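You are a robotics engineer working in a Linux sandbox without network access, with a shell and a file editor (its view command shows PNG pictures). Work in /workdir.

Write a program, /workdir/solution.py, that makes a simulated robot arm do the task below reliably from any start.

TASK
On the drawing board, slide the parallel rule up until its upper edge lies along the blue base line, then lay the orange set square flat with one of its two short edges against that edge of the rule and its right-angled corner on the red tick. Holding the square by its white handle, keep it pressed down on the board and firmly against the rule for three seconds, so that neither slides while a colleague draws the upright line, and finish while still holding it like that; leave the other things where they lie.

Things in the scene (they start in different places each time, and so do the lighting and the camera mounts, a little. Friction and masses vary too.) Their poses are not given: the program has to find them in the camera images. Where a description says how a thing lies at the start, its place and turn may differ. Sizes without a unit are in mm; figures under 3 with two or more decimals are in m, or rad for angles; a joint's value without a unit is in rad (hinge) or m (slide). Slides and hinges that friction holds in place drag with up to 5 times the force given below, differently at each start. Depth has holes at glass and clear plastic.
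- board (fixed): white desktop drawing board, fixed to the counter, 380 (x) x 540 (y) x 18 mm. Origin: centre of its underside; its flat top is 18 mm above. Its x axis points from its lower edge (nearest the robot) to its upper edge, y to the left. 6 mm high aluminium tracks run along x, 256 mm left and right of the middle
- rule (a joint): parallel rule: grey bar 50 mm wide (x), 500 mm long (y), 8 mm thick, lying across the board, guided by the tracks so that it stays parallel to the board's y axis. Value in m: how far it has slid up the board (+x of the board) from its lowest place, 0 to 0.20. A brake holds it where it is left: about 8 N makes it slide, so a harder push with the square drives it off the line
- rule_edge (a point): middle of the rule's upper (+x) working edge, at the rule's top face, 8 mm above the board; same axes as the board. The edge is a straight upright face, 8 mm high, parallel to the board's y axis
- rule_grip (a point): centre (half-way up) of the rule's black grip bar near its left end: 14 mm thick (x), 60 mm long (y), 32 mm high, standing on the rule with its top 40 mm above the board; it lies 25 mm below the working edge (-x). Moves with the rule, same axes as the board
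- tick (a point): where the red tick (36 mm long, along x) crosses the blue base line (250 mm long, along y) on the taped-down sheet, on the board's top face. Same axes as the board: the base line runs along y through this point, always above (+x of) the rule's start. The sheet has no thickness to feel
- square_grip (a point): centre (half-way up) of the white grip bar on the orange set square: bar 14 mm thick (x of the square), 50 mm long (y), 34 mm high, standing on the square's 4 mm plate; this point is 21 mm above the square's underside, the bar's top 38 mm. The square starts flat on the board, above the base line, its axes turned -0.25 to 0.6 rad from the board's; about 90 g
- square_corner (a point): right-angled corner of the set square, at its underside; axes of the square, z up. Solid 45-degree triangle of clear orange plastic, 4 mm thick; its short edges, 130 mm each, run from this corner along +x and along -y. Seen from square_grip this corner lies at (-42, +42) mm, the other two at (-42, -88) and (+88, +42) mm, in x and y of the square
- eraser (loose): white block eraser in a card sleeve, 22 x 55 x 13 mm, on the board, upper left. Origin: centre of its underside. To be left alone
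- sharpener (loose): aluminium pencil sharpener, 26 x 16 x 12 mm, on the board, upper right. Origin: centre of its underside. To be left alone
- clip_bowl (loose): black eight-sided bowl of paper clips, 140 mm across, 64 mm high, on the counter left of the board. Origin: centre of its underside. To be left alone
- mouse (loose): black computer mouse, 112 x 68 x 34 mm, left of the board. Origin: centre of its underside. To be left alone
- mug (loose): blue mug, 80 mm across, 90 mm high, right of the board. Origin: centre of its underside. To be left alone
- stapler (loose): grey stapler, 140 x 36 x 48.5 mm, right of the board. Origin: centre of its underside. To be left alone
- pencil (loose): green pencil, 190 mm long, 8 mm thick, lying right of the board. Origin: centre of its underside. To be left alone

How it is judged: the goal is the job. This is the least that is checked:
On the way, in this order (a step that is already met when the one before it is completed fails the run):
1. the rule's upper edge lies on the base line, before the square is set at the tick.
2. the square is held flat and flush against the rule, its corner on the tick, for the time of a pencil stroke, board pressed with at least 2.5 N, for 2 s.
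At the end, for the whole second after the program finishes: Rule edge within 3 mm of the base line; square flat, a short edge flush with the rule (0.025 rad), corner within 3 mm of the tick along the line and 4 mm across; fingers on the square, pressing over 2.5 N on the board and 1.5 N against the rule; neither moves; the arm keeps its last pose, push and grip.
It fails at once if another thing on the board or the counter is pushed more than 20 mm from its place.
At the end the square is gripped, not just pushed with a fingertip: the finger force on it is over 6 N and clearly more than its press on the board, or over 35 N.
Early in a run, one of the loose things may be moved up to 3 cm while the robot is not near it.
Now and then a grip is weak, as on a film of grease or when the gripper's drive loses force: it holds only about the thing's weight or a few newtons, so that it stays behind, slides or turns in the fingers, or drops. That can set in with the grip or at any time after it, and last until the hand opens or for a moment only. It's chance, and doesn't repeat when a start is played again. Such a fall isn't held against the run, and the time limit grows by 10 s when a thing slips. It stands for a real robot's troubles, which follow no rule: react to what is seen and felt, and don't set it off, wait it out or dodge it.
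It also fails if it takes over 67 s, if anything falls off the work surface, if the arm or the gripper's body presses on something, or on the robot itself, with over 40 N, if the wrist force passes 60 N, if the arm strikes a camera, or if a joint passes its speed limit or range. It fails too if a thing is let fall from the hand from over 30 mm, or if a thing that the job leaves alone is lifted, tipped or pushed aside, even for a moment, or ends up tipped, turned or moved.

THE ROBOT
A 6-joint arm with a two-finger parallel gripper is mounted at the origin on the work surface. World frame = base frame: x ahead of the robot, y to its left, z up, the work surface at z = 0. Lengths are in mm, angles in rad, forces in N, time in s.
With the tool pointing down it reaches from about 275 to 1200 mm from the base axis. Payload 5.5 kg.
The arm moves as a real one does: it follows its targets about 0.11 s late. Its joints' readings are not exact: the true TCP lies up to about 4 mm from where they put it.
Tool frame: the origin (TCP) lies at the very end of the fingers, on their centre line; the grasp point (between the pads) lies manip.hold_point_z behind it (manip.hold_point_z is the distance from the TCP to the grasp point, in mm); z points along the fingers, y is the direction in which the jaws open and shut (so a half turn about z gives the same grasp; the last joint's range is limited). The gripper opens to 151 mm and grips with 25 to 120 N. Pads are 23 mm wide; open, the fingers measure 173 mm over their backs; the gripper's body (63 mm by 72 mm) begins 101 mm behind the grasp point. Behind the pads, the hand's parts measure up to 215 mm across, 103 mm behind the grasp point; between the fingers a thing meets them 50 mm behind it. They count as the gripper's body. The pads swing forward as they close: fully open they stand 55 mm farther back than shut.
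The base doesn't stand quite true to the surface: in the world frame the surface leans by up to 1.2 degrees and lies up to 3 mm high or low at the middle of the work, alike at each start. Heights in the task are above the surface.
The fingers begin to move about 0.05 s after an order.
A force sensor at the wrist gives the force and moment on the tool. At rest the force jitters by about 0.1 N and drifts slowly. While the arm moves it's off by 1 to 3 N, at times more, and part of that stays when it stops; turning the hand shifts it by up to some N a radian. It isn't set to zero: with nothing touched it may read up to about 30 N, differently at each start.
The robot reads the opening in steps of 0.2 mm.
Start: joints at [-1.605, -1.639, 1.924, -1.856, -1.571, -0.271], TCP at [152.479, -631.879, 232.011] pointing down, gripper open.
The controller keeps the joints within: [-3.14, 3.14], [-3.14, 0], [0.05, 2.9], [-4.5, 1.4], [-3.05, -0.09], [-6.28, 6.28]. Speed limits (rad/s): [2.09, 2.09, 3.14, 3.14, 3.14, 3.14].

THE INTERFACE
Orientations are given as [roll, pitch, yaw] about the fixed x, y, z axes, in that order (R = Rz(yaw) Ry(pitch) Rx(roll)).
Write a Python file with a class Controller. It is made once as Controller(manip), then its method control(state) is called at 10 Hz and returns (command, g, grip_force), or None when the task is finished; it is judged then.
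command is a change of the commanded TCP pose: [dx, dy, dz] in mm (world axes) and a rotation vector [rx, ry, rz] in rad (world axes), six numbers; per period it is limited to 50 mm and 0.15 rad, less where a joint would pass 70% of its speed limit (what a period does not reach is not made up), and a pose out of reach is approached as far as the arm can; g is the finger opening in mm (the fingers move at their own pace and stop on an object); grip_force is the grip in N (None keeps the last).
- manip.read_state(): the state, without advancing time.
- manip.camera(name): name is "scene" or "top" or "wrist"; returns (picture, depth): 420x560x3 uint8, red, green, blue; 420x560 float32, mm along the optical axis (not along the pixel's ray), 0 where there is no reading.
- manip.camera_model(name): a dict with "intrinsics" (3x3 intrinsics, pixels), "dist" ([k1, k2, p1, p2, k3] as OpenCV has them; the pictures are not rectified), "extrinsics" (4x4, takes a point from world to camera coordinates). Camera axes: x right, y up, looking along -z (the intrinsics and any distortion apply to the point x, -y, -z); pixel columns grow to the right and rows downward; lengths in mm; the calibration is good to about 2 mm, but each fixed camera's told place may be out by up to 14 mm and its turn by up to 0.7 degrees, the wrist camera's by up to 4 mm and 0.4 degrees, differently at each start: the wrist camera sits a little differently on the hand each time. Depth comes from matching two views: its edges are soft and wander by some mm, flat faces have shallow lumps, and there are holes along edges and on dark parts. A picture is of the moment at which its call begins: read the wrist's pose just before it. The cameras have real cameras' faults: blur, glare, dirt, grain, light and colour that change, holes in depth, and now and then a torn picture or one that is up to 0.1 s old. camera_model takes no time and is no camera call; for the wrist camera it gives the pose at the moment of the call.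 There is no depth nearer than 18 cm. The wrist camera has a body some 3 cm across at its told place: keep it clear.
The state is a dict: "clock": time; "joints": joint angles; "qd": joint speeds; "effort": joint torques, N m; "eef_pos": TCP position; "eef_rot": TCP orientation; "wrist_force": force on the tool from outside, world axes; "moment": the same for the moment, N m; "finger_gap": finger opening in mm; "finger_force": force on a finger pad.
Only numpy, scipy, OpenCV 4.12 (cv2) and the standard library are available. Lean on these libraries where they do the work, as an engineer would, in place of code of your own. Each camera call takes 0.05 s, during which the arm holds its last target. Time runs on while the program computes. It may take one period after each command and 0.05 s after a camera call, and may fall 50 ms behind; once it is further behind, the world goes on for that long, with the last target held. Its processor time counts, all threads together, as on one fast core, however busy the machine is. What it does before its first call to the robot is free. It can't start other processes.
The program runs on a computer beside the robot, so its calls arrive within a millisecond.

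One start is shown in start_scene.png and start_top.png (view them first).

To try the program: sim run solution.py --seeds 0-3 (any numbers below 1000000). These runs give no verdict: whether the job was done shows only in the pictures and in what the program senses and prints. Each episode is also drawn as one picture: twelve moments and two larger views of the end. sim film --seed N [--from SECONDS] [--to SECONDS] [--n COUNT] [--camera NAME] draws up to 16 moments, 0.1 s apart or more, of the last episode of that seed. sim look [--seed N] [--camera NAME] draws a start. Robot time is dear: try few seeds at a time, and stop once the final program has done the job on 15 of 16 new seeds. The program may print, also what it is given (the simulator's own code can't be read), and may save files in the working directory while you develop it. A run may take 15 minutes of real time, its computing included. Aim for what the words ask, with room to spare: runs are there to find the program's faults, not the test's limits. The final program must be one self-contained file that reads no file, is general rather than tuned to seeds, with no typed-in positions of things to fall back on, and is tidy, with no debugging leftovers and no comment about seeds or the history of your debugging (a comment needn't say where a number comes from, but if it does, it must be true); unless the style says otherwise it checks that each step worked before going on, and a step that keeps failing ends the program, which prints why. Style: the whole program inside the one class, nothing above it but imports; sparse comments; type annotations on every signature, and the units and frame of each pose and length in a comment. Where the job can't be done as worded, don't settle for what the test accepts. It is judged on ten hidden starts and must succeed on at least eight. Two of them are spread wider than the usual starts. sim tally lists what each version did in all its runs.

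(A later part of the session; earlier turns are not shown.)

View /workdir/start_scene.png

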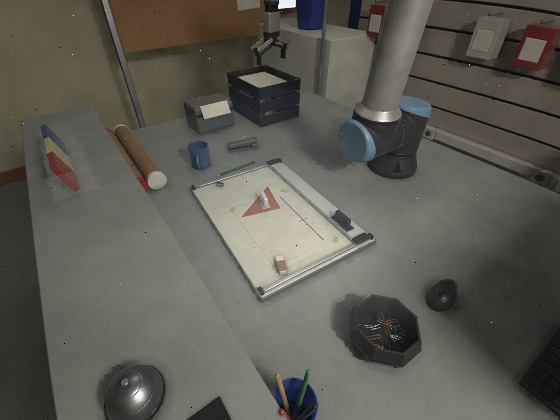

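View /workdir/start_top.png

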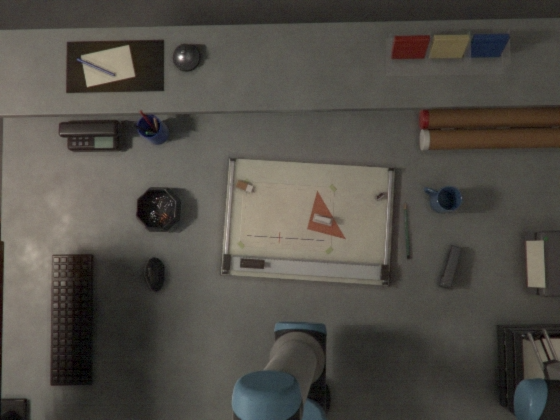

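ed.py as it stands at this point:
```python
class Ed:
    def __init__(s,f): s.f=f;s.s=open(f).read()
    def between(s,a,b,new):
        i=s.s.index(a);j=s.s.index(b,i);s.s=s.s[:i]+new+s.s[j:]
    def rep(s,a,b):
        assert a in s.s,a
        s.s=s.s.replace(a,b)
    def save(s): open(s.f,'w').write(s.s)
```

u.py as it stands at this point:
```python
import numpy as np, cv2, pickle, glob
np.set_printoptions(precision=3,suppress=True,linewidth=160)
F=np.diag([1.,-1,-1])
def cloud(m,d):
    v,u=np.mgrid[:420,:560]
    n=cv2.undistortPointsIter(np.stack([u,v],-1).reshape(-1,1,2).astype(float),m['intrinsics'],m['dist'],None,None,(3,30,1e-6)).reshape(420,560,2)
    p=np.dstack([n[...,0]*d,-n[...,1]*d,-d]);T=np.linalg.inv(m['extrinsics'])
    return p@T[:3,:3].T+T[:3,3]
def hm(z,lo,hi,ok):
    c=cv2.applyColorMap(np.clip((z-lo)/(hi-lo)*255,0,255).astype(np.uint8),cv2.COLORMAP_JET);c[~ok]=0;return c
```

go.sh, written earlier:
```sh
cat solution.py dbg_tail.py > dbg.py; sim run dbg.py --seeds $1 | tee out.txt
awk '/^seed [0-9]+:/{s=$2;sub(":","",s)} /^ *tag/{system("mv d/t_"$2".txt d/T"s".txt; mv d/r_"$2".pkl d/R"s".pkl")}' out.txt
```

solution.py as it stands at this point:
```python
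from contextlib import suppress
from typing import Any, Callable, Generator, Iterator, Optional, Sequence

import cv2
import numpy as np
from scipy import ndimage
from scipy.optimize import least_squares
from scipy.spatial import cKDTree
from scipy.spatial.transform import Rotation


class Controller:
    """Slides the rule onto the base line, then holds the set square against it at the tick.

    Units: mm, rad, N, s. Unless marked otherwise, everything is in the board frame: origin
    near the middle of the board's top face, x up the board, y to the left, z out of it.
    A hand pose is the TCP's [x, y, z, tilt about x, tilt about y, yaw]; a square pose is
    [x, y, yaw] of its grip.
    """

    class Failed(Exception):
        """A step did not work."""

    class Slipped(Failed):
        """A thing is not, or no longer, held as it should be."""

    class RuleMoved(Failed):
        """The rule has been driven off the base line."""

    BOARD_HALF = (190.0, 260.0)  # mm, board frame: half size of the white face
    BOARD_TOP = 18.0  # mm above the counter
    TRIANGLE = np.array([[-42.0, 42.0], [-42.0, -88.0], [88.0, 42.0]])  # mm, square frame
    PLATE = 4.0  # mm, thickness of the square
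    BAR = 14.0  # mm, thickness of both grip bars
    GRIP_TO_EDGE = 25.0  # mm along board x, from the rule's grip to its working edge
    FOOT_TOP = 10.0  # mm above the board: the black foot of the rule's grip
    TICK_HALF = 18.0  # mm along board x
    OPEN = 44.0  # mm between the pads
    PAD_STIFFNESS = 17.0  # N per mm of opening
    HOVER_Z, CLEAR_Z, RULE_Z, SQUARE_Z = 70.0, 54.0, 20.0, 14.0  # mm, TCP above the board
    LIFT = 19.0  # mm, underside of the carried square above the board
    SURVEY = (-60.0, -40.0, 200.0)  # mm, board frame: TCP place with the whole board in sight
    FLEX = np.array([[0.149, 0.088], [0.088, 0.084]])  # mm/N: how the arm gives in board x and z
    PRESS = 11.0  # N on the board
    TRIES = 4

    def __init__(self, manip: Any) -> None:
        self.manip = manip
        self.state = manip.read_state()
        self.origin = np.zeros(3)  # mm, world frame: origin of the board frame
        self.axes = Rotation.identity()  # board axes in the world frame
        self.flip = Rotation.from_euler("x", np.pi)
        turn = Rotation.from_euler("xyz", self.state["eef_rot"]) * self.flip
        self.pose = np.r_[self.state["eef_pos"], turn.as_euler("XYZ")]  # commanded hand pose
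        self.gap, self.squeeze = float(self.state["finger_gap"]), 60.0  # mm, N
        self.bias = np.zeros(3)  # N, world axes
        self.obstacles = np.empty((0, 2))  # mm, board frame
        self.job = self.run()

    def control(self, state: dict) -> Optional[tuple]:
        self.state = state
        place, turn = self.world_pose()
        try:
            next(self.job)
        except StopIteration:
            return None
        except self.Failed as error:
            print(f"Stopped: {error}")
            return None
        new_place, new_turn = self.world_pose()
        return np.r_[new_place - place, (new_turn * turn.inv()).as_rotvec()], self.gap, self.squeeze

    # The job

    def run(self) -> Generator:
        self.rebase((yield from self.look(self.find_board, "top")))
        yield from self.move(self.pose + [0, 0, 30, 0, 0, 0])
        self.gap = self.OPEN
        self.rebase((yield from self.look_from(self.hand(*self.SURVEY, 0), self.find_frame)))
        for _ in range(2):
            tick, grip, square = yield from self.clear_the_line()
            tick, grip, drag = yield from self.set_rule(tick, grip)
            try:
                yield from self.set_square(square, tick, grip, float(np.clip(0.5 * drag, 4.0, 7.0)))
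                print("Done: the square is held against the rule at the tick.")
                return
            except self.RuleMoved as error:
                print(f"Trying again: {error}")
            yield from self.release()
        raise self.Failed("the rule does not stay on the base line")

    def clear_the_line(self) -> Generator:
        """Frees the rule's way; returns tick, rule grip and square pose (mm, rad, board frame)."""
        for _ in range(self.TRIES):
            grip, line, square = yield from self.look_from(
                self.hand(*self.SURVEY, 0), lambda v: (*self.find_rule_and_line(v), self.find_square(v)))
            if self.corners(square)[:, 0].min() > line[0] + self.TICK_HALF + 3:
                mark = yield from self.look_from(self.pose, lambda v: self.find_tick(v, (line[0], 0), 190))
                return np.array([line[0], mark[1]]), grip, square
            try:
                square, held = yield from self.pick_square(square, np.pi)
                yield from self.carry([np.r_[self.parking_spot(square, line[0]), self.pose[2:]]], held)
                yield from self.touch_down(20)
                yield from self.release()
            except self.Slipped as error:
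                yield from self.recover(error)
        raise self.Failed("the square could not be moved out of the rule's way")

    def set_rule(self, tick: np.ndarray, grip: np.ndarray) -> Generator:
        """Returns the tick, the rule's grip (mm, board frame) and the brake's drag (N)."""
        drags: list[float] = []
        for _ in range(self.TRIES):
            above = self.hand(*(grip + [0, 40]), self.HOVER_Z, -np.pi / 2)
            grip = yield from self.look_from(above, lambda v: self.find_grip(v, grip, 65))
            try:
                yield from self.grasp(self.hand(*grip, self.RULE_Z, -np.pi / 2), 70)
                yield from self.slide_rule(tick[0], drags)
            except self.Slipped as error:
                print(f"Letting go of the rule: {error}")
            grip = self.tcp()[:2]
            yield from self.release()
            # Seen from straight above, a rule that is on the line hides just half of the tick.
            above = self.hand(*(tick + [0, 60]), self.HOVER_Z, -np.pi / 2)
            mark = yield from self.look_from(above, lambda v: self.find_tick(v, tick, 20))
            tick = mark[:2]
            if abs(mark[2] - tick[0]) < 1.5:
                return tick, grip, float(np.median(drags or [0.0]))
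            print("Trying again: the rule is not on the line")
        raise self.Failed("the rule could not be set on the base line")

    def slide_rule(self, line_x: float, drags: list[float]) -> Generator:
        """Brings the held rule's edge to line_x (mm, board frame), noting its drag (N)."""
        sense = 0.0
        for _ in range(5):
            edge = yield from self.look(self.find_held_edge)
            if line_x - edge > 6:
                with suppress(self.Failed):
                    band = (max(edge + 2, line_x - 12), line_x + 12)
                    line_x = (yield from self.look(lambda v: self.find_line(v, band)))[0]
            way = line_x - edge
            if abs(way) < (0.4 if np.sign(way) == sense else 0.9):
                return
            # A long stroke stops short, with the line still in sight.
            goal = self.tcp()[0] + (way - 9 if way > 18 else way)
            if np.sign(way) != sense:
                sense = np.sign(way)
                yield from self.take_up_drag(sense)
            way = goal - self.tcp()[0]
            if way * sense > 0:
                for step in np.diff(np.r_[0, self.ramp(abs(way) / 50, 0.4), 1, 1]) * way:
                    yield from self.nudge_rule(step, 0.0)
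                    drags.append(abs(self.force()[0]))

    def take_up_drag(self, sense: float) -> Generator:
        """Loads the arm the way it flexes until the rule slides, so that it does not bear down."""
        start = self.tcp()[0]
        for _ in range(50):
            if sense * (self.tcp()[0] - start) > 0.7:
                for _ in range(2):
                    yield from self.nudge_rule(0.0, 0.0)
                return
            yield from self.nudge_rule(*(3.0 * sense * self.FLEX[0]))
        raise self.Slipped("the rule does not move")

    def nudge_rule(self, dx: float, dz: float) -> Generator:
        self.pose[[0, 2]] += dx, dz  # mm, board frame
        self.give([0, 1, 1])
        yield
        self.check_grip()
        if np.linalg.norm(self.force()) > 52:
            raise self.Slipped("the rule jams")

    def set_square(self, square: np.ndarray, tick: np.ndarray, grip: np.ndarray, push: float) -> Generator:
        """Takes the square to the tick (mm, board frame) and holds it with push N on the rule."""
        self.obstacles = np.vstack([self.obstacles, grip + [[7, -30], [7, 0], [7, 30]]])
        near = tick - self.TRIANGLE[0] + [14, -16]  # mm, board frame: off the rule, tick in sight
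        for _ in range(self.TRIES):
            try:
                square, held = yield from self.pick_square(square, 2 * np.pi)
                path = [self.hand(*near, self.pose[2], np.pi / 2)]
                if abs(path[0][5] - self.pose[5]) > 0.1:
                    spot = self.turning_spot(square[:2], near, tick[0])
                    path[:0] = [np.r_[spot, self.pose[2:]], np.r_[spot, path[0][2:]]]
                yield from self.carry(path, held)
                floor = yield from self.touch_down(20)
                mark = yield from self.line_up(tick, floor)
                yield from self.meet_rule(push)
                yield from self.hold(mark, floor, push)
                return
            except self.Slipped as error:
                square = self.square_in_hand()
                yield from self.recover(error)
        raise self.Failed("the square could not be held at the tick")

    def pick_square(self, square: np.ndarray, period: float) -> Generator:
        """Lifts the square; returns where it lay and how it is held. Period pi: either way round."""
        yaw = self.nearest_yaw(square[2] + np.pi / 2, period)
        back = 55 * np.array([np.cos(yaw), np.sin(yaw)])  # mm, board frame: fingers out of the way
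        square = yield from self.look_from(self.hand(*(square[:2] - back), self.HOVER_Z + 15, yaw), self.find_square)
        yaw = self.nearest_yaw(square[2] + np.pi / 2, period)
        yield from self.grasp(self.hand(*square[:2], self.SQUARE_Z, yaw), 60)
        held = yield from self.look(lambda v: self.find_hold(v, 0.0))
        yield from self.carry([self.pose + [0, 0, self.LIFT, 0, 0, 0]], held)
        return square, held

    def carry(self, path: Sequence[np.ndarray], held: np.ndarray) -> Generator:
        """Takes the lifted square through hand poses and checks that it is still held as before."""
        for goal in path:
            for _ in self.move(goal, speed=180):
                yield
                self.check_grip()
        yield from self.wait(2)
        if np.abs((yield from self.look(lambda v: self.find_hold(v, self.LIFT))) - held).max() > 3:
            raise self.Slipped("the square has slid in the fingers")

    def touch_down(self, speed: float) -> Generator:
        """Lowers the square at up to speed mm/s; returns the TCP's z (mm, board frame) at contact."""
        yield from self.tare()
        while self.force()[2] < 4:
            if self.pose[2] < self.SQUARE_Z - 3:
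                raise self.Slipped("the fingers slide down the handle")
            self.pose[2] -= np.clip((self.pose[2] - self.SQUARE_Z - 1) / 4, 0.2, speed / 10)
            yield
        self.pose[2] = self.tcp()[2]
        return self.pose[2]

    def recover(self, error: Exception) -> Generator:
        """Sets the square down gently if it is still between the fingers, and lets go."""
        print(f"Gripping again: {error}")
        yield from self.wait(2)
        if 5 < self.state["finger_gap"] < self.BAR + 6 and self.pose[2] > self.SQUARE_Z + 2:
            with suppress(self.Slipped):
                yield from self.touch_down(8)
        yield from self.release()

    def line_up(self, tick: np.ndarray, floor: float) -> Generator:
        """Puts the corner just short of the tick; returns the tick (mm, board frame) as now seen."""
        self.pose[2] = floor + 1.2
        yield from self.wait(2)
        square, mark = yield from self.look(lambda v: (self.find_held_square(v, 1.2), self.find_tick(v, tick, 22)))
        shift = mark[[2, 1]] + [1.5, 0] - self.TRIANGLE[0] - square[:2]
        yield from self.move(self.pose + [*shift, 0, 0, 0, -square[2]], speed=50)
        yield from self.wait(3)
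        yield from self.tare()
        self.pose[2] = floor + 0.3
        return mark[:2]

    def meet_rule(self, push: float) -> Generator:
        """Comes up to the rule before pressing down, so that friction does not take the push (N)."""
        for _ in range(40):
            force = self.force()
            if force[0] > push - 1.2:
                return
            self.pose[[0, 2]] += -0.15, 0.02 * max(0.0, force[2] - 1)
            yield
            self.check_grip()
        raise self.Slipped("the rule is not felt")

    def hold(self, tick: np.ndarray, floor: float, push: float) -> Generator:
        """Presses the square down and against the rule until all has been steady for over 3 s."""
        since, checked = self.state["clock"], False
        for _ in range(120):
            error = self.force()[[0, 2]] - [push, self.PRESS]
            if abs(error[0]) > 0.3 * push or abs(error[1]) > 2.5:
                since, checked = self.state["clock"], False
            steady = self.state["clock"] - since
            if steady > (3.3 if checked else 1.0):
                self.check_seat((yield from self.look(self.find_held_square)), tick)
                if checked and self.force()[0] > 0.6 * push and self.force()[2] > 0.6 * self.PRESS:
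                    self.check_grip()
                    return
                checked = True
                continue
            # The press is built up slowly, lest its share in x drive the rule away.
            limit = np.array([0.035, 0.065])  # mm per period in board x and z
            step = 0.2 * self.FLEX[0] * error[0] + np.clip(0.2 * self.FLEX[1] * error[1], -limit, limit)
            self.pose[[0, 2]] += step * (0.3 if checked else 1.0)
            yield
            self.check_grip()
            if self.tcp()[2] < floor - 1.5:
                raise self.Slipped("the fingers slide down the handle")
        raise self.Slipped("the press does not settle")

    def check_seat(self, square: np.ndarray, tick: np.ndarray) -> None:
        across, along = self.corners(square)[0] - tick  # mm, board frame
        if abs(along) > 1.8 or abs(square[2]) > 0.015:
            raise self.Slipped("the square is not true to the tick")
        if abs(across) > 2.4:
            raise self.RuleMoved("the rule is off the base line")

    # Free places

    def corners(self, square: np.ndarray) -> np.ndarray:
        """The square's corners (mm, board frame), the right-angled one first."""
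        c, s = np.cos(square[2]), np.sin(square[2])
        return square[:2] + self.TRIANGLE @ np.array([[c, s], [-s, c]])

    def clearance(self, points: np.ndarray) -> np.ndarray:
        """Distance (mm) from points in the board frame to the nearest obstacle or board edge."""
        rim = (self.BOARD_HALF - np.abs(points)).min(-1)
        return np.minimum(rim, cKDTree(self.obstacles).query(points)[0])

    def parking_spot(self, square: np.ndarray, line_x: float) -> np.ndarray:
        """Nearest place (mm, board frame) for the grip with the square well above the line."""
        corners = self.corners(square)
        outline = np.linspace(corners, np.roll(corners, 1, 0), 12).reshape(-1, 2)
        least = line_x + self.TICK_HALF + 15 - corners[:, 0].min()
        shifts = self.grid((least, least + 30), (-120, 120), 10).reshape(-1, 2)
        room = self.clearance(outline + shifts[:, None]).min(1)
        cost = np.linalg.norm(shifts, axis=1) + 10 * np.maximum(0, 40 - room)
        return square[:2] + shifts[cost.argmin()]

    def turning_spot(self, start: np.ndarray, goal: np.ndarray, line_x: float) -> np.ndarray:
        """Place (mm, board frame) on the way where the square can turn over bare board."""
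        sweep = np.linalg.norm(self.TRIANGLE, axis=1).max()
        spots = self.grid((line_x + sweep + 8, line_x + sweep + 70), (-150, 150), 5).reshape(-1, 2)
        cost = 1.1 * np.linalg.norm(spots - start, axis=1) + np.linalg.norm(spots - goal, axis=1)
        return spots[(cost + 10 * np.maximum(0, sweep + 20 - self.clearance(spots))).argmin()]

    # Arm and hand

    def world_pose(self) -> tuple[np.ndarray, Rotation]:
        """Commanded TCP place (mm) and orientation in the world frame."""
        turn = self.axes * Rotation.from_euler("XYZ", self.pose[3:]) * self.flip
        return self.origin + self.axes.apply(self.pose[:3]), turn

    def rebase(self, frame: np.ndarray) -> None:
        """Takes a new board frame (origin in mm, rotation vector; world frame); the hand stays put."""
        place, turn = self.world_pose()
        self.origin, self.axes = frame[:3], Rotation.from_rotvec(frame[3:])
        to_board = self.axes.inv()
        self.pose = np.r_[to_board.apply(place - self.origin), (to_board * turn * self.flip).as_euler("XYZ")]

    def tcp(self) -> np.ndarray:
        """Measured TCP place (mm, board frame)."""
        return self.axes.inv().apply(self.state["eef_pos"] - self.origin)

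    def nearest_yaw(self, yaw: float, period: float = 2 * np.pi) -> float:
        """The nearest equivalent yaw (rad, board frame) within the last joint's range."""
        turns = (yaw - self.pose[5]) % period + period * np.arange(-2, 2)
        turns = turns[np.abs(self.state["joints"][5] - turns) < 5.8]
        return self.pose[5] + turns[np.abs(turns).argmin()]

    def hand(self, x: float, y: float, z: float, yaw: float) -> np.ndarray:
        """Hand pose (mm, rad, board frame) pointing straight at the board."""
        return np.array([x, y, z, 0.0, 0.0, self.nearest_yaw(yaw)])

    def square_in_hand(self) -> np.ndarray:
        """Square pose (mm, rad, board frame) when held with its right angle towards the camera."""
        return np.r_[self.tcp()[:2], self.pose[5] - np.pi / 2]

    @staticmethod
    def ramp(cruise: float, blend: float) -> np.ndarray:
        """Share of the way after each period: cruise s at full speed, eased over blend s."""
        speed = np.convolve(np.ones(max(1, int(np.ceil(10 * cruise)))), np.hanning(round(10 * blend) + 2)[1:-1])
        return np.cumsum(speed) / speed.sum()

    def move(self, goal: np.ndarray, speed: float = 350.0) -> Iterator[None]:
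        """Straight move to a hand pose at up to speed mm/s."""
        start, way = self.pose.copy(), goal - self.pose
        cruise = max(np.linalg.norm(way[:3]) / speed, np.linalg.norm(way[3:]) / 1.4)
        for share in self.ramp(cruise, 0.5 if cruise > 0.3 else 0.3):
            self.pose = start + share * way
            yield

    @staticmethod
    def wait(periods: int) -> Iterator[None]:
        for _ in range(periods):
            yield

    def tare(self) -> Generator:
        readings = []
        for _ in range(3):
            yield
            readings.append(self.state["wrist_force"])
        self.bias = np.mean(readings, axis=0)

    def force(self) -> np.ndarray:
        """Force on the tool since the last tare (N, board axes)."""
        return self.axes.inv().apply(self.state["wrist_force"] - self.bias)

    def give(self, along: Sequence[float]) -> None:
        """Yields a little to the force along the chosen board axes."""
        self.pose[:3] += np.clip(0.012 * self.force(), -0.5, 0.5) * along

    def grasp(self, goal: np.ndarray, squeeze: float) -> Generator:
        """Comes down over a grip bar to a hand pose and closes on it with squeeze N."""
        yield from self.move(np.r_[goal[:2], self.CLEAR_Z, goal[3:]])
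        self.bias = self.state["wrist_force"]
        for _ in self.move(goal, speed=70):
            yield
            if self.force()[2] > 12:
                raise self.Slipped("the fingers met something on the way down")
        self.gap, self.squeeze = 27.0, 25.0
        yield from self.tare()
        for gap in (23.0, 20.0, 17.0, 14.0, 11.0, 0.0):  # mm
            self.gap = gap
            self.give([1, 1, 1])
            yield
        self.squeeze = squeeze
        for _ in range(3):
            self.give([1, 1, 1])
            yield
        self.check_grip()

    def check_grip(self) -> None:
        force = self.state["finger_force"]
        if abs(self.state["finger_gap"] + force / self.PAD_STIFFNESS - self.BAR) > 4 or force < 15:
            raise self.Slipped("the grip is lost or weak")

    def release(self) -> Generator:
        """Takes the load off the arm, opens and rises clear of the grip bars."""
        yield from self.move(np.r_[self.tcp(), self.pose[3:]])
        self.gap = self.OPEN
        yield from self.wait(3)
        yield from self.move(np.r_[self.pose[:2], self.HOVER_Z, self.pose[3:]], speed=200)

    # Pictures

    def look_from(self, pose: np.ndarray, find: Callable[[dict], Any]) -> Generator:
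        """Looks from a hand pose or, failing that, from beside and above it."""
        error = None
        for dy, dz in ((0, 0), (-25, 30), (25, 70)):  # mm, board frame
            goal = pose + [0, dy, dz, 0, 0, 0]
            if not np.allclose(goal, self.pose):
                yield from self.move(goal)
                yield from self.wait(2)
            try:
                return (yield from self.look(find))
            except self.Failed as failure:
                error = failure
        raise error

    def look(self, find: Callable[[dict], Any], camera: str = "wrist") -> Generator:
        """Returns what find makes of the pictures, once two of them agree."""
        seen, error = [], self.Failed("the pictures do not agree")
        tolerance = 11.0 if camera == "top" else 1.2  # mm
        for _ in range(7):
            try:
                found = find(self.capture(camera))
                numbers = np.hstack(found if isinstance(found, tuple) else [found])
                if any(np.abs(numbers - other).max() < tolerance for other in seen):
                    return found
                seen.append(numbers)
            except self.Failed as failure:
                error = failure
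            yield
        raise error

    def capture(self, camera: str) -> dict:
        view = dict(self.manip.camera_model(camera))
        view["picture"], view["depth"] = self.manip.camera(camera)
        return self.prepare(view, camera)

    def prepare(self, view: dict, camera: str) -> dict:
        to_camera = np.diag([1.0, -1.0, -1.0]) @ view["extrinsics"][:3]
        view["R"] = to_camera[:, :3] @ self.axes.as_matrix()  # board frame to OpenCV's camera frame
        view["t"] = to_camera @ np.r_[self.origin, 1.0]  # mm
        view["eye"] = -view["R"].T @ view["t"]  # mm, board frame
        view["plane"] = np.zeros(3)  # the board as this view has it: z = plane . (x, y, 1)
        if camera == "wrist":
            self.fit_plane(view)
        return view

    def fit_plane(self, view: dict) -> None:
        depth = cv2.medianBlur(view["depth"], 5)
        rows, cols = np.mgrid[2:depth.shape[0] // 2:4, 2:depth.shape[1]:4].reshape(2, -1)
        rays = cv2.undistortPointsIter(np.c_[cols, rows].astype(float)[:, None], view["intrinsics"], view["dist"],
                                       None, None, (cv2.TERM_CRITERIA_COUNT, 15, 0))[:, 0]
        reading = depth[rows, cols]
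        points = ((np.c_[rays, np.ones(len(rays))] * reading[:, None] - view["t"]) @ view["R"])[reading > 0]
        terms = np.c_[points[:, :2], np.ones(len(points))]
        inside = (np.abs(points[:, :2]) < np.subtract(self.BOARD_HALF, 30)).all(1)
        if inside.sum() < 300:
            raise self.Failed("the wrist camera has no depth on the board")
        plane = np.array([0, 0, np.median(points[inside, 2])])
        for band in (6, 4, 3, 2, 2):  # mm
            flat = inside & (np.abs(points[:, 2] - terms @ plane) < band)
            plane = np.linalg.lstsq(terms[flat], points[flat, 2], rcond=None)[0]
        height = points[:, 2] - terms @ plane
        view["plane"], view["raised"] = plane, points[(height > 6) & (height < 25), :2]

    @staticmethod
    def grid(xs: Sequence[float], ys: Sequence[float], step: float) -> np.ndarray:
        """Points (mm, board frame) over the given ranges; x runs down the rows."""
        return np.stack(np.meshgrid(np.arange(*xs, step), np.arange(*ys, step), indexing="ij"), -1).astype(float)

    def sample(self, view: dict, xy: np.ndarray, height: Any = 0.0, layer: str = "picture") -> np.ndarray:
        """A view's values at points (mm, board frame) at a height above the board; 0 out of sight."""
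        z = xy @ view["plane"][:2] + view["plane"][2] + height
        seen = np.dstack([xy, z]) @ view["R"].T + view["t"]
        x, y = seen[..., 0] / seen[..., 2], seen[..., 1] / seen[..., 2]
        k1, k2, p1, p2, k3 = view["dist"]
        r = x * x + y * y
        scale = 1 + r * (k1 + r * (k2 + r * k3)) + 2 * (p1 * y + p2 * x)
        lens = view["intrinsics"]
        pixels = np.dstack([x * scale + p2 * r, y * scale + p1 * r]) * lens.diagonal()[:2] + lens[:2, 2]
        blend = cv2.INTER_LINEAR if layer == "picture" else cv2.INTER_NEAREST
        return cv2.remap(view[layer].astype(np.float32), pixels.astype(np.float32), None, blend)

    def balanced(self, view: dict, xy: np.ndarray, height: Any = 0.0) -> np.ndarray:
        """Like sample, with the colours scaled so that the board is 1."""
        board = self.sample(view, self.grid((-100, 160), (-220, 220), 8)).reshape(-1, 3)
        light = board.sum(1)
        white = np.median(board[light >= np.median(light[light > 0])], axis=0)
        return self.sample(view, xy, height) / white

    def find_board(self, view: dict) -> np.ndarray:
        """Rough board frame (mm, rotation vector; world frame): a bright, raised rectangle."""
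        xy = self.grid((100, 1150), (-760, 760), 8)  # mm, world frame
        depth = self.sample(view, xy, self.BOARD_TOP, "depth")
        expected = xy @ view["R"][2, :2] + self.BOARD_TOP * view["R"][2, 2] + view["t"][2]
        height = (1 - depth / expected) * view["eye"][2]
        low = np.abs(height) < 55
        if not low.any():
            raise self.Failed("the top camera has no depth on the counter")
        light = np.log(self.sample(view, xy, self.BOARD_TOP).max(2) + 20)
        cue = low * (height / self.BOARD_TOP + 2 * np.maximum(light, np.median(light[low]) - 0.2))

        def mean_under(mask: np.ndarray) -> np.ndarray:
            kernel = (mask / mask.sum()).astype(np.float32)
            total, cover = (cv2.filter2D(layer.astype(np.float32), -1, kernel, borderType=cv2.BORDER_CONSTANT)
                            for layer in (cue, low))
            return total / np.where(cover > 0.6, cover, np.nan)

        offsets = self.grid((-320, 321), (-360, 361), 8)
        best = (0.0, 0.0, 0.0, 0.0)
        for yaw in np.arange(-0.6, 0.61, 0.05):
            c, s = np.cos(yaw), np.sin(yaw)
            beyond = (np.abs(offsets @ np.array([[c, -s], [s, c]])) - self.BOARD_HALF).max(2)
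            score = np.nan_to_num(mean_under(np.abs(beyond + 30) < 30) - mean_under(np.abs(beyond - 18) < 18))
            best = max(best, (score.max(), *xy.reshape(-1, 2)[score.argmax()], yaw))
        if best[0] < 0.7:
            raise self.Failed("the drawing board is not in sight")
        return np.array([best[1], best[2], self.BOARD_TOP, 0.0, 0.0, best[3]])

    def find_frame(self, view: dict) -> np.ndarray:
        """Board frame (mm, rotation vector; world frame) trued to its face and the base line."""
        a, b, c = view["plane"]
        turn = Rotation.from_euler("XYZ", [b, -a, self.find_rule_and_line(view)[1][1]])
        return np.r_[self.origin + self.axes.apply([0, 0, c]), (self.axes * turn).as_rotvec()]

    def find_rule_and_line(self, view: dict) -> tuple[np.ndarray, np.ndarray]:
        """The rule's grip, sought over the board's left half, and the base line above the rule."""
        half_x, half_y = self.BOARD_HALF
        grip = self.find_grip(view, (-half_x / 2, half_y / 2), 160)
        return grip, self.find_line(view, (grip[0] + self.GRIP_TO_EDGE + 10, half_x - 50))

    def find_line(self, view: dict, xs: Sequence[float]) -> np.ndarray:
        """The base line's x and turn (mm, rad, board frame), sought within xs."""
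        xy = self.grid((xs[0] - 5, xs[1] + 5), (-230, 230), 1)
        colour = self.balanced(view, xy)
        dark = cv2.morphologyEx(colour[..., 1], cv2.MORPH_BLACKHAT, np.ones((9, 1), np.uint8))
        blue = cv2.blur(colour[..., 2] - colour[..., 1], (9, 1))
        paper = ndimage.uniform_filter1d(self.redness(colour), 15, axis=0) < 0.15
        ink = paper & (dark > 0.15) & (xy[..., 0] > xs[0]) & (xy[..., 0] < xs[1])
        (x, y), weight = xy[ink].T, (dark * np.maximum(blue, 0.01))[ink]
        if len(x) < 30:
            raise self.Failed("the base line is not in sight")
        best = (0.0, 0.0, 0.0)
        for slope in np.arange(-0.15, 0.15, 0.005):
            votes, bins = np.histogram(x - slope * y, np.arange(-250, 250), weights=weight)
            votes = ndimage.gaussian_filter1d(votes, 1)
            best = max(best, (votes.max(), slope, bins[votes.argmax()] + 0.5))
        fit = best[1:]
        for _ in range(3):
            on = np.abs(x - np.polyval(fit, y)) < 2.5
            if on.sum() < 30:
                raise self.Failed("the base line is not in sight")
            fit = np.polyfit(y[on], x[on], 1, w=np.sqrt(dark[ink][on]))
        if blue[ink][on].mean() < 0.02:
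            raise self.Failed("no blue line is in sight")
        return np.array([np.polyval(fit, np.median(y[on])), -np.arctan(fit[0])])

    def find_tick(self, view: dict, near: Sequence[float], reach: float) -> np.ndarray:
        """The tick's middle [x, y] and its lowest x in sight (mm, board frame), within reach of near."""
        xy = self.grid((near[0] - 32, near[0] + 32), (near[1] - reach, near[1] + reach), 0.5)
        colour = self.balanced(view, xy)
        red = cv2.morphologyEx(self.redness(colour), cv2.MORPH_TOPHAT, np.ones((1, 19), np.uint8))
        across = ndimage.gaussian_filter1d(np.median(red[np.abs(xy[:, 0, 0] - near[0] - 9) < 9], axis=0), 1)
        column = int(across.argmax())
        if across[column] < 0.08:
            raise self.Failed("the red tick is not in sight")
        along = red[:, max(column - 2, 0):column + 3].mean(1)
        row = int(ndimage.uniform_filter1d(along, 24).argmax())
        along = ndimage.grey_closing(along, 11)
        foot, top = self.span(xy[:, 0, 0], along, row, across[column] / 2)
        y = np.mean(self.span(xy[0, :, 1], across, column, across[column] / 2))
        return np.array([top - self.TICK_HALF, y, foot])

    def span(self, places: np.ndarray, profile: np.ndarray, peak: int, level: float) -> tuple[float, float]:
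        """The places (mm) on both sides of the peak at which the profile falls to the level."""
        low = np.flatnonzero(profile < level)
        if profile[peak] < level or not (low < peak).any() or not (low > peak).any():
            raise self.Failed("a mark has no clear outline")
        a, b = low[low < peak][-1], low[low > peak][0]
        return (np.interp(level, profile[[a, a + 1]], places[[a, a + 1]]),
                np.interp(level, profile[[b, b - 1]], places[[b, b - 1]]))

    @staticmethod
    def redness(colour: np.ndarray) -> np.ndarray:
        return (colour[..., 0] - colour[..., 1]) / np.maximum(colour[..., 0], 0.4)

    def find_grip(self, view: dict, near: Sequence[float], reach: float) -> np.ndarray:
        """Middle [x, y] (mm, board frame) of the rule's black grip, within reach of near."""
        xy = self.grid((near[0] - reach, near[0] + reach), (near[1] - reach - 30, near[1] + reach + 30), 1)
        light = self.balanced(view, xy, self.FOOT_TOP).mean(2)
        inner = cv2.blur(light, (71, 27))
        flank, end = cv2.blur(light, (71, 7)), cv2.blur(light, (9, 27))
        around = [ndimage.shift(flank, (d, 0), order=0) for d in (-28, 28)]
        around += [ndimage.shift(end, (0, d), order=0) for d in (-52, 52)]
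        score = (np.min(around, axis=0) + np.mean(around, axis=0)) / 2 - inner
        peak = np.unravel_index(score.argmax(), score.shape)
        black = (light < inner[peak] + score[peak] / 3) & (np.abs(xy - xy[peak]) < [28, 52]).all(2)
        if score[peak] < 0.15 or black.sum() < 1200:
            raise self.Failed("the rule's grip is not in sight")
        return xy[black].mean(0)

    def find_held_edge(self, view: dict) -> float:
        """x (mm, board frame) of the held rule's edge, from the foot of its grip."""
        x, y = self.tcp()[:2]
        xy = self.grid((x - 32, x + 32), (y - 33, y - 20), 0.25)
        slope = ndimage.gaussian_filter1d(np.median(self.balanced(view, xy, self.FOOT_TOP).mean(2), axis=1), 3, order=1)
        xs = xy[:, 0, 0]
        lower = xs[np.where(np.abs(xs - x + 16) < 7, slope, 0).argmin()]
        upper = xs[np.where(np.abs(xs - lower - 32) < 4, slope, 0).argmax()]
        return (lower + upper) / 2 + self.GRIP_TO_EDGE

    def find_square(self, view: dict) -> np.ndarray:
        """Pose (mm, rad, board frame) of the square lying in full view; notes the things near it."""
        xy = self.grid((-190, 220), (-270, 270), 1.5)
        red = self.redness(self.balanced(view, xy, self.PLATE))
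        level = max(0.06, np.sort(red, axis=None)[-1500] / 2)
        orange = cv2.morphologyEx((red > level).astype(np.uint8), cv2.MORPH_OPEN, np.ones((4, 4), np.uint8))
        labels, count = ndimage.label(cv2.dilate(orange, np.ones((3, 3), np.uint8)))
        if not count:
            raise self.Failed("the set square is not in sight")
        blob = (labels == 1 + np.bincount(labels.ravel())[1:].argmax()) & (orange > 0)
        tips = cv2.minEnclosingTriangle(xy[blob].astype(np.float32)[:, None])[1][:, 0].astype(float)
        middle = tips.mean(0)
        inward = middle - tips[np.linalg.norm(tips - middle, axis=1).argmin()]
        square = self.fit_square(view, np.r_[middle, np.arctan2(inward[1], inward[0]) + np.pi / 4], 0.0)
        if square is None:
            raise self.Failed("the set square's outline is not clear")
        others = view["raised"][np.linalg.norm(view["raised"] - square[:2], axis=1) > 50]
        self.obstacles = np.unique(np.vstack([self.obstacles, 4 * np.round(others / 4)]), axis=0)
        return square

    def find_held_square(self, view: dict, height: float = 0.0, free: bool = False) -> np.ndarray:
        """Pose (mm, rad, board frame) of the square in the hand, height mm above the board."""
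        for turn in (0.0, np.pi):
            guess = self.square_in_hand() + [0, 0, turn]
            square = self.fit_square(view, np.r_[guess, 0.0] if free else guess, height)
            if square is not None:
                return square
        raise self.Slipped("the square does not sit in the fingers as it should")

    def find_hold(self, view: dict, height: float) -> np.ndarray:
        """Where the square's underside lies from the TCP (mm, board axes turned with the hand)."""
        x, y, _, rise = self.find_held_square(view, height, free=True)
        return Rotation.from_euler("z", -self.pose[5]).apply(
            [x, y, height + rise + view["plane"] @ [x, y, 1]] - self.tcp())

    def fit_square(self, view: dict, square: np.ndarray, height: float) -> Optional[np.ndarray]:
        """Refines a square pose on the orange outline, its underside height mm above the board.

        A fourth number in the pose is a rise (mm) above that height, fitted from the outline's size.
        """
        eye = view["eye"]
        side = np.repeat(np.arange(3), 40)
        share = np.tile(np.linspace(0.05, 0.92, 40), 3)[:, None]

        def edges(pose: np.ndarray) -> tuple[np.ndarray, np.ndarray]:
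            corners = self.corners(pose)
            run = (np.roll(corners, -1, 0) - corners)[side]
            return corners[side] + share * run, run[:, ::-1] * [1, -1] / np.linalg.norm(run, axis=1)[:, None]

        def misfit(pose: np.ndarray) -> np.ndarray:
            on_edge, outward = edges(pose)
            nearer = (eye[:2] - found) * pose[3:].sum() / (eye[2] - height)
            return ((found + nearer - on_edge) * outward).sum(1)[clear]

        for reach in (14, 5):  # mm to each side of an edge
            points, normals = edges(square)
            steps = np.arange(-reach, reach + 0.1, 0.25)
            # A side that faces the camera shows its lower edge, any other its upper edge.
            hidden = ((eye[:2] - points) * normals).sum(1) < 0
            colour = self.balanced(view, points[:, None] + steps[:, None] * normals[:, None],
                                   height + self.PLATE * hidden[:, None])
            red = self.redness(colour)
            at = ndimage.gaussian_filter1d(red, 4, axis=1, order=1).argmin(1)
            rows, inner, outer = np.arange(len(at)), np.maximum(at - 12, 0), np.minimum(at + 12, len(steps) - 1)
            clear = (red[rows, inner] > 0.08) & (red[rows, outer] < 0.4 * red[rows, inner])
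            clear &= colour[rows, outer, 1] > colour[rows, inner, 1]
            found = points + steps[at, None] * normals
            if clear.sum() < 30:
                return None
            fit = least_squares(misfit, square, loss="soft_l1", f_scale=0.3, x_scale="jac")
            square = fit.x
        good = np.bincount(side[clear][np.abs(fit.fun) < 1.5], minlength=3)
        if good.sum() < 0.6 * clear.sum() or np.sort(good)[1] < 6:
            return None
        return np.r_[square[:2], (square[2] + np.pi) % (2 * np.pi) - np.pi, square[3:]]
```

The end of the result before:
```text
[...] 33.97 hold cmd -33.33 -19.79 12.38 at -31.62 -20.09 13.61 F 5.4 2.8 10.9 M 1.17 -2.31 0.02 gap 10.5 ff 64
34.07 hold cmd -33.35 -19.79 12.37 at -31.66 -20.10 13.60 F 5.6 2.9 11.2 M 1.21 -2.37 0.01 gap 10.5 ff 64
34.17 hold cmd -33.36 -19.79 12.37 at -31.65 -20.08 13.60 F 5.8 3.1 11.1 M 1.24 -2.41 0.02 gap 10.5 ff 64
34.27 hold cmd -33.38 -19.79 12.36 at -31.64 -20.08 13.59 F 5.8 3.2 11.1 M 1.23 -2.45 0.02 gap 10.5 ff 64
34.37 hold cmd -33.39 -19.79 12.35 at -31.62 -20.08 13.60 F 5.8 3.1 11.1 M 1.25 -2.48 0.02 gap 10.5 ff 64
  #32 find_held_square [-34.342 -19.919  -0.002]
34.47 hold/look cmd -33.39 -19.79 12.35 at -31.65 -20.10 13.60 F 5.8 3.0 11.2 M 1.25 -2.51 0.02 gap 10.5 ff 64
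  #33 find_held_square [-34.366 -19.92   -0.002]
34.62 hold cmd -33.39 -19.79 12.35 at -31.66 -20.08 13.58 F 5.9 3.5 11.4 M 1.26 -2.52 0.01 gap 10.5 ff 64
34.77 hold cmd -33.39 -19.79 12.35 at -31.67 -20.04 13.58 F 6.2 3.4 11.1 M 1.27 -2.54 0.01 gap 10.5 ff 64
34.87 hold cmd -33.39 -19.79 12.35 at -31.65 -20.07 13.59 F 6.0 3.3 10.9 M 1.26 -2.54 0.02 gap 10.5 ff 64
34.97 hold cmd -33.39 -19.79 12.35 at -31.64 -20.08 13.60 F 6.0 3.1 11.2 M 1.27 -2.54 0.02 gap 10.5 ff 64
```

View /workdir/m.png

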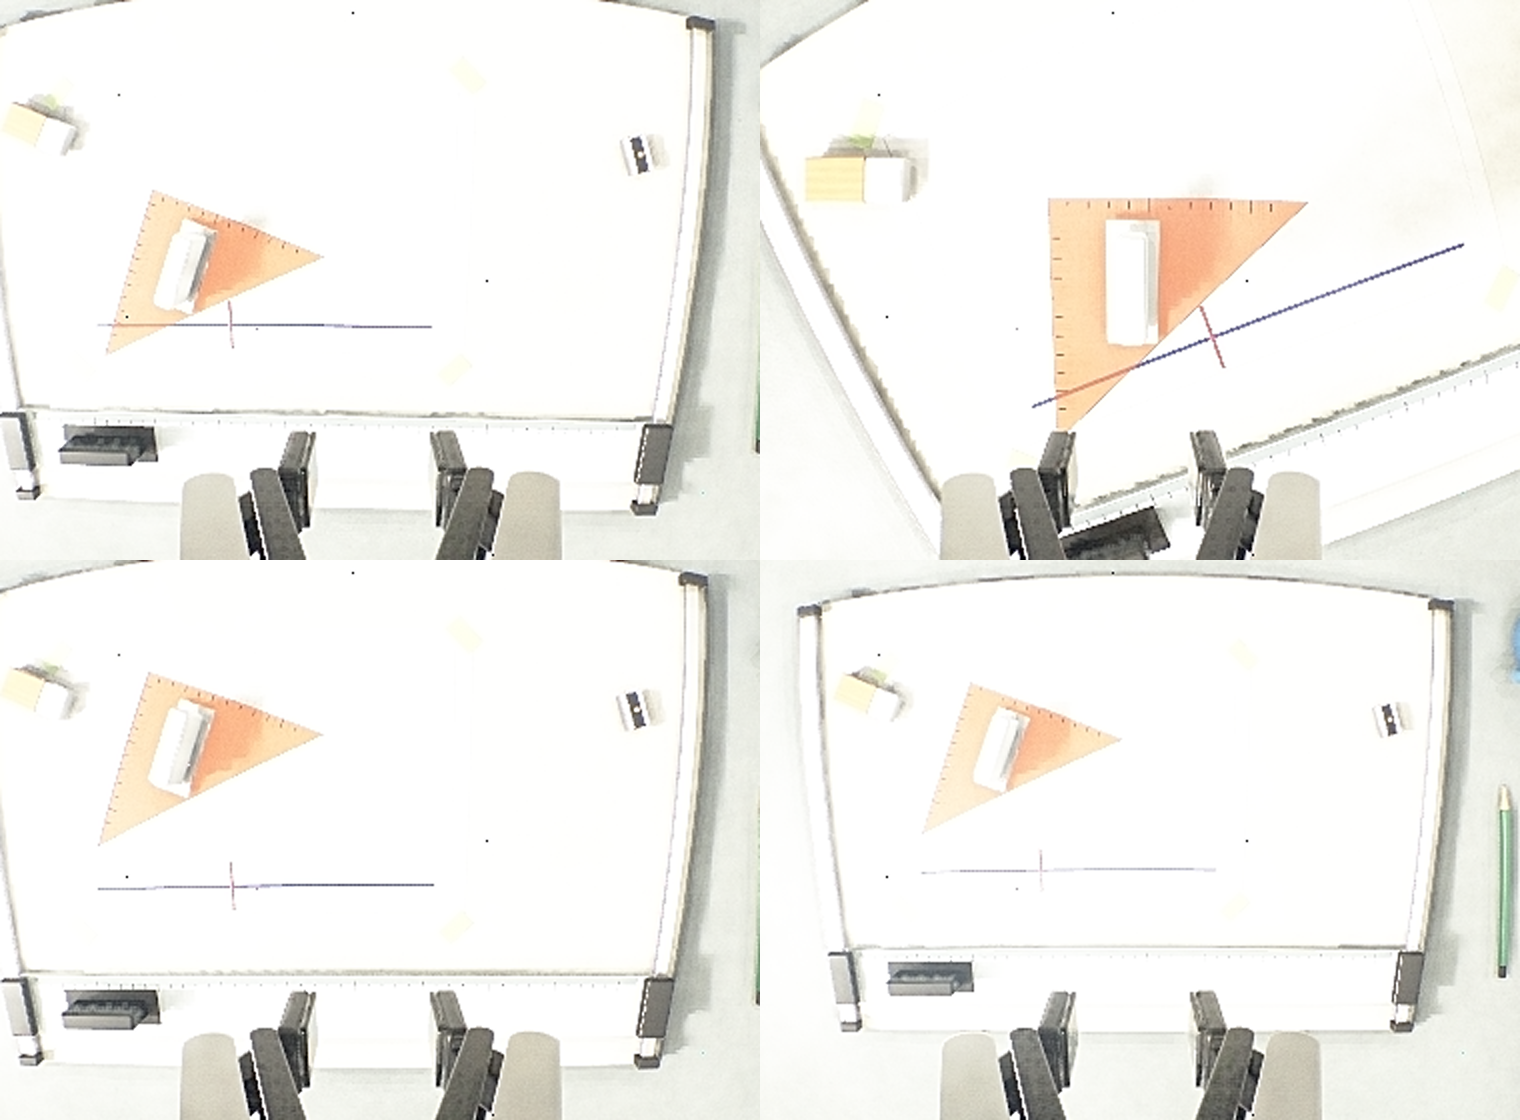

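```bash
cd /workdir; python3 - <<'E'
from ed import Ed
e=Ed('solution.py')
e.between('                mark = yield from self.look_from(self.pose','            try:','''                return line[:2], grip, square
''')
e.rep('returns tick, rule grip and square pose','returns line middle, rule grip, square pose')
e.rep('''            tick, grip, square = yield from self.clear_the_line()
            tick, grip, drag = yield from self.set_rule(tick, grip)''','''            line, grip, square = yield from self.clear_the_line()
            tick, grip, drag = yield from self.set_rule(line, grip)''')
e.rep('def set_rule(self, tick:','def set_rule(self, on_line:')
e.rep('self.slide_rule(tick[0], drags)','self.slide_rule(on_line[0], drags)')
e.between('            above = self.hand(*(tick + [0, 60])','            print("Trying again: the rule is not','''            above = self.hand(*(on_line + [0, 90]), self.HOVER_Z, -np.pi / 2)
            mark = yield from self.look_from(above, lambda v: self.find_tick(v, on_line, 100))
            on_line = mark[:2]
            if abs(mark[2] - mark[0]) < 1.8:
                return on_line, grip, float(np.median(drags or [0.0]))
''')
e.rep('self.find_rule_and_line(view)[1][1]','self.find_rule_and_line(view)[1][2]')
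e.rep("The base line's x and turn","The base line's middle [x, y] and turn")
e.rep('np.array([np.polyval(fit, np.median(y[on])), -np.arctan(fit[0])])','np.array([np.polyval(fit, middle), middle, -np.arctan(fit[0])])')
e.rep('''        return np.array([np.polyval(fit, middle)''','''        middle = np.percentile(y[on], [5, 95]).mean()
        return np.array([np.polyval(fit, middle)''')
e.rep('''            grip, line, square = yield from self.look_from(
                self.hand(*self.SURVEY, 0), lambda v: (*self.find_rule_and_line(v), self.find_square(v)))''','''            grip, line, square = yield from self.look_from(
                self.hand(*self.SURVEY, 0), lambda v: (*self.find_rule_and_line(v), self.find_square(v)), 8)''')
e.rep('line_x = (yield from self.look(lambda v: self.find_line(v, band)))[0]','line_x = yield from self.look(lambda v: self.find_line(v, band)[0])')
e.rep('self.look(self.find_board, "top")','self.look(self.find_board, 17, "top")')
e.rep('self.find_grip(v, grip, 65))','self.find_grip(v, grip, 65), 2)')
e.rep('find: Callable[[dict], Any]) -> Generator:','find: Callable[[dict], Any], tolerance: float = 1.2) -> Generator:')
e.rep('''from beside and above it."""''','''from other places near it."""''')
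e.rep('''for dy, dz in ((0, 0), (-25, 30), (25, 70)):''','''for dy, dz in ((0, 0), (30, -0.2 * pose[2]), (-30, 30)):''')
e.rep('self.look(find))','self.look(find, tolerance))')
e.rep('Any], camera: str = "wrist")','Any], tolerance: float = 1.2, camera: str = "wrist")')
e.rep('once two of them agree.','once two of them agree within tolerance mm.')
e.rep('''        tolerance = 11.0 if camera == "top" else 1.2  # mm\n''','')
e.rep('(-60.0, -40.0, 200.0)','(-60.0, -30.0, 190.0)')
e.rep('(colour[..., 0] - colour[..., 1]) / np.maximum','(colour[..., 0] - colour[..., 1:].mean(-1)) / np.maximum')
e.rep('across[column] < 0.08','across[column] < 0.04')
e.rep('dark > 0.15','dark > 0.1')
e.rep('blue[ink][on].mean() < 0.02','blue[ink][on].mean() < 0.01')
e.rep('self.span(xy[:, 0, 0], along, row, across[column] / 2)','self.span(xy[:, 0, 0], along, row, 0.4 * across[column])')
e.rep('floor + 0.3','floor + 0.15');e.rep('[0.035, 0.065]','[0.035, 0.075]')
e.save()
E
cat > a4.py <<'E'
import sys,gzip
from u import *
src=open('solution.py').read().replace("        middle = np.percentile","        print('   blue %.3f dark %.2f n %d of %d'%(blue[ink][on].mean(),dark[ink][on].mean(),on.sum(),len(on)))\n        middle = np.percentile").replace("        if across[column] < 0.04","        print('   red %.3f'%across[column])\n        if across[column] < 0.04")
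exec(src)
class M:
    def read_state(s): return dict(eef_rot=[3.14,0,0],eef_pos=[0,0,0],finger_gap=1)
c=Controller(M())
def load(n): return pickle.load(gzip.open('d/R%s.pkl'%n,'rb'))
def at(l):
    c.origin=l['origin'];c.axes=Rotation.from_rotvec(l['axes']);c.pose=l['pose'];c.state={'eef_pos':c.world_pose()[0]}
    v=l['view']
    if v['depth'].dtype==np.uint16: v['depth']=v['depth'].astype(np.float32)/10
    return v
def T(f,*a):
    try:return f(*a)
    except c.Failed as e:return e
if __name__=='__main__':
  for n in sys.argv[2:]:
    for i,l in enumerate(load(n)):
        for name,a,r in l['calls']:
            if name[5:] in sys.argv[1].split(',') and i%2: print(n,i,name,r,'->',T(getattr(c,name),at(l),*a))
E
python3 a4.py line,tick,square 0 1 3; python3 -c "
from a4 import *
L=load(0)
for i in (25,32): print(T(c.find_rule_and_line,at(L[i])))"
```

```text
   blue 0.034 dark 0.29 n 507 of 1031
0 3 find_line [-47.699  -0.016] -> [-47.521  39.65   -0.017]
   blue 0.032 dark 0.29 n 541 of 1066
0 5 find_line [-48.251   0.001] -> [-48.265  42.      0.001]
0 5 find_square [-6.052 91.149 -1.95 ] -> [-6.271 89.705 -1.955]
0 7 find_square [-5.232 90.045 -1.954] -> [-5.296 90.001 -1.954]
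   blue 0.048 dark 0.29 n 579 of 1115
0 15 find_line [-48.243   0.001] -> [-48.233  42.      0.001]
0 15 find_square [49.328 90.313 -1.951] -> [49.214 89.384 -1.954]
   red 0.063
0 17 find_tick None -> [-49.072  62.4   -65.518]
   red 0.062
0 19 find_tick None -> [-49.008  62.379 -65.516]
   red 0.062
0 21 find_tick None -> [-48.997  62.416 -65.524]
   red 0.046
0 23 find_tick None -> [-49.301  62.551 -64.116]
   red 0.045
0 25 find_tick None -> [-49.208  62.587 -64.403]
   red 0.047
0 27 find_tick None -> [-49.188  62.641 -64.314]
   red 0.049
0 29 find_tick None -> [-49.12   62.585 -63.697]
   red 0.032
0 31 find_tick None -> the red tick is not in sight
   red 0.031
0 33 find_tick None -> the red tick is not in sight
   red 0.031
0 35 find_tick None -> the red tick is not in sight
   blue 0.061 dark 0.40 n 873 of 1151
1 3 find_line [-74.899   0.008] -> [-74.85    6.5     0.008]
   blue 0.059 dark 0.38 n 918 of 1090
1 5 find_line [-74.867   0.   ] -> [-74.937   4.575  -0.001]
1 5 find_square [  99.148 -103.079    1.462] -> [  99.02  -103.074    1.462]
   red 0.221
1 7 find_tick [-75.565  26.173 -92.092] -> [-75.241  26.158 -92.72 ]
   blue 0.108 dark 0.44 n 505 of 566
1 13 find_line [-70.117  -0.   ] -> [-70.099  44.1    -0.   ]
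   blue 0.115 dark 0.44 n 502 of 893
1 17 find_line [-69.584   0.   ] -> [-69.604  45.5     0.   ]
   red 0.427
1 21 find_tick [-70.652  24.848 -69.757] -> [-70.404  24.878 -69.949]
1 23 find_square [ 101.844 -109.67     1.462] -> [ 101.897 -109.684    1.462]
   red 0.462
1 31 find_tick [-75.875  22.4   -75.381] -> [-75.609  22.37  -75.882]
   blue 0.074 dark 0.50 n 906 of 1815
3 3 find_line [-76.479   0.018] -> [-76.397   7.375   0.018]
   blue 0.071 dark 0.46 n 946 of 1718
3 5 find_line [-76.288   0.001] -> [-76.3   5.5   0. ]
3 5 find_square [52.808 39.74  -0.008] -> [52.766 39.73  -0.008]
   red 0.275
3 7 find_tick [-76.946  28.299 -93.784] -> [-76.783  28.291 -94.305]
   blue 0.146 dark 0.58 n 378 of 384
3 13 find_line [-75.504   0.   ] -> [-75.493  68.     -0.   ]
   blue 0.128 dark 0.55 n 393 of 417
3 17 find_line [-75.162  -0.002] -> [-75.035 107.7    -0.003]
   red 0.437
3 21 find_tick [-76.174  27.211 -75.203] -> [-75.979  27.238 -75.521]
3 23 find_square [52.655 39.508 -0.008] -> [52.668 39.432 -0.008]
   red 0.440
3 31 find_tick [-76.193  28.462 -76.232] -> [-75.96   28.423 -76.836]
   blue 0.041 dark 0.22 n 554 of 1065
(array([-138.854,  159.779]), array([-48.69 ,  37.325,  -0.003]))
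   blue 0.039 dark 0.27 n 469 of 891
(array([-138.794,  161.672]), array([-48.27 ,  32.   ,   0.002]))
```

```bash
cd /workdir; python3 - <<'E'
from ed import Ed
e=Ed('solution.py')
e.between('        for _ in range(2):\n            line, grip','        raise self.Failed("the rule does not stay','''        on_line, grip, square = yield from self.clear_the_line()
        for _ in range(2):
            tick, grip, drag = yield from self.set_rule(on_line, grip)
            try:
                yield from self.set_square(square, tick, grip, float(np.clip(0.5 * drag, 4.0, 7.0)))
                print("Done: the square is held against the rule at the tick.")
                return
            except self.RuleMoved as error:
                print(f"Trying again: {error}")
            yield from self.move(np.r_[self.tcp() + [30, 0, 0.5], self.pose[3:]], speed=60)
            yield from self.wait(2)
            on_line, square = tick, self.square_in_hand()
            yield from self.release()
''')
e.save()
E
bash go.sh 0,4-6
```

```text
seed 0: ran (66.4 s, 1.1 s of it while the program computed)
  peaks (forces smoothed over 0.04 s; joint_speed as a share of its limit): {'wrist_N': 20.38, 'joint_speed': 0.55}
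  printed:
    Gripping again: the grip is lost or weak
    t=22.8 tick [-48.27  37.5 ] grip [-139.02  159.93] origin [ 548.   -128.     19.55] [-11.71  -7.04  -0.12]
    rule t=33.8 [-46.22  64.02] [-69.95 165.07] 12.326049347444393 err 0.30
    Gripping again: the fingers slide down the handle
    seat t=62.0 [-0.06 -0.36] yaw 0.0015 F [ 6.1   3.77 11.08] cop [-22.9  -5.7]
    seat t=64.2 [-0.05 -0.34] yaw 0.0013 F [ 6.17  3.83 10.89] cop [-20.05  -6.61]
    Done: the square is held against the rule at the tick.
    tag 250998 64.22 run cmd -5.75 18.10 13.22 tilt 0.0 0.0 yaw 1.567 at -4.08 17.89 14.42 F 6.2 3.8 10.9 M 1.42 -2.19 0.17 gap 10.3 ff 64
seed 4: ran (47.32 s, 1.02 s of it while the program computed)
  peaks (forces smoothed over 0.04 s; joint_speed as a share of its limit): {'wrist_N': 18.82, 'joint_speed': 0.53}
  printed:
    t=4.5 tick [-46.92  54.25] grip [-113.23  167.31] origin [620.    80.     9.65] [-16.57  -6.25  -0.1 ]
    rule t=14.8 [-45.63  73.6 ] [-69.8 164.6] 12.477598564173931 err 0.53
    Gripping again: the fingers slide down the handle
    seat t=43.0 [ 0.01 -0.27] yaw 0.0014 F [ 6.17  0.07 10.89] cop [-18.82  -2.8 ]
    seat t=45.2 [ 0.   -0.28] yaw 0.0016 F [ 6.    0.14 11.1 ] cop [-10.98  -5.32]
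    Done: the square is held against the rule at the tick.
    tag 256263 45.23 run cmd -6.41 32.44 12.89 tilt 0.0 0.0 yaw -4.717 at -4.43 32.39 14.33 F 6.0 0.1 11.1 M -0.01 -2.22 0.08 gap 11.2 ff 63
seed 5: ran (50.85 s, 1.05 s of it while the program computed)
  peaks (forces smoothed over 0.04 s; joint_speed as a share of its limit): {'wrist_N': 23.47, 'joint_speed': 0.54}
  printed:
    t=16.4 tick [-35.43  25.  ] grip [-147.2   165.86] origin [628.   -32.    14.89] [-19.6   -8.72  -0.06]
    rule t=27.9 [-39.8   42.26] [-62.76 162.03] 12.90671041807002 err 0.34
    seat t=46.5 [-0.32 -0.15] yaw -0.0001 F [ 6.42  3.18 10.9 ] cop [-6.19  4.14]
    seat t=48.7 [-0.32 -0.17] yaw 0.0001 F [ 6.36  3.36 11.04] cop [-3.66 -1.78]
    Done: the square is held against the rule at the tick.
    tag 240475 48.73 run cmd 1.54 7.12 12.92 tilt 0.0 0.0 yaw 1.575 at 3.38 7.05 14.24 F 6.4 3.4 11.0 M 1.29 -2.44 -0.02 gap 11.0 ff 64
seed 6: ran (53.93 s, 1.12 s of it while the program computed)
  peaks (forces smoothed over 0.04 s; joint_speed as a share of its limit): {'wrist_N': 20.07, 'joint_speed': 0.54}
  printed:
    t=4.2 tick [-78.  -36.5] grip [-121.89  171.06] origin [596.   -48.    20.99] [-17.22  -4.16  -0.03]
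    rule t=14.5 [-78.73 -13.8 ] [-100.51  174.48] 12.338483797371733 err 0.86
    Gripping again: the rule is not felt
    seat t=49.5 [-0.61 -0.14] yaw -0.0049 F [ 5.97  3.55 10.9 ] cop [-16.14  -4.38]
    seat t=51.7 [-0.61 -0.2 ] yaw -0.0046 F [ 6.01  3.62 11.08] cop [-12.13  -8.86]
    Done: the square is held against the rule at the tick.
    tag 292180 51.74 run cmd -37.86 -55.71 13.45 tilt 0.0 0.0 yaw 1.570 at -36.29 -55.97 14.57 F 6.0 3.6 11.1 M 1.31 -2.21 -0.14 gap 10.0 ff 64
seed 0 drawn, picture: /workdir/pics/film_22_0.png
seed 4 drawn, picture: /workdir/pics/film_22_4.png
seed 5 drawn, picture: /workdir/pics/film_22_5.png
seed 6 drawn, picture: /workdir/pics/film_22_6.png
4 run
```

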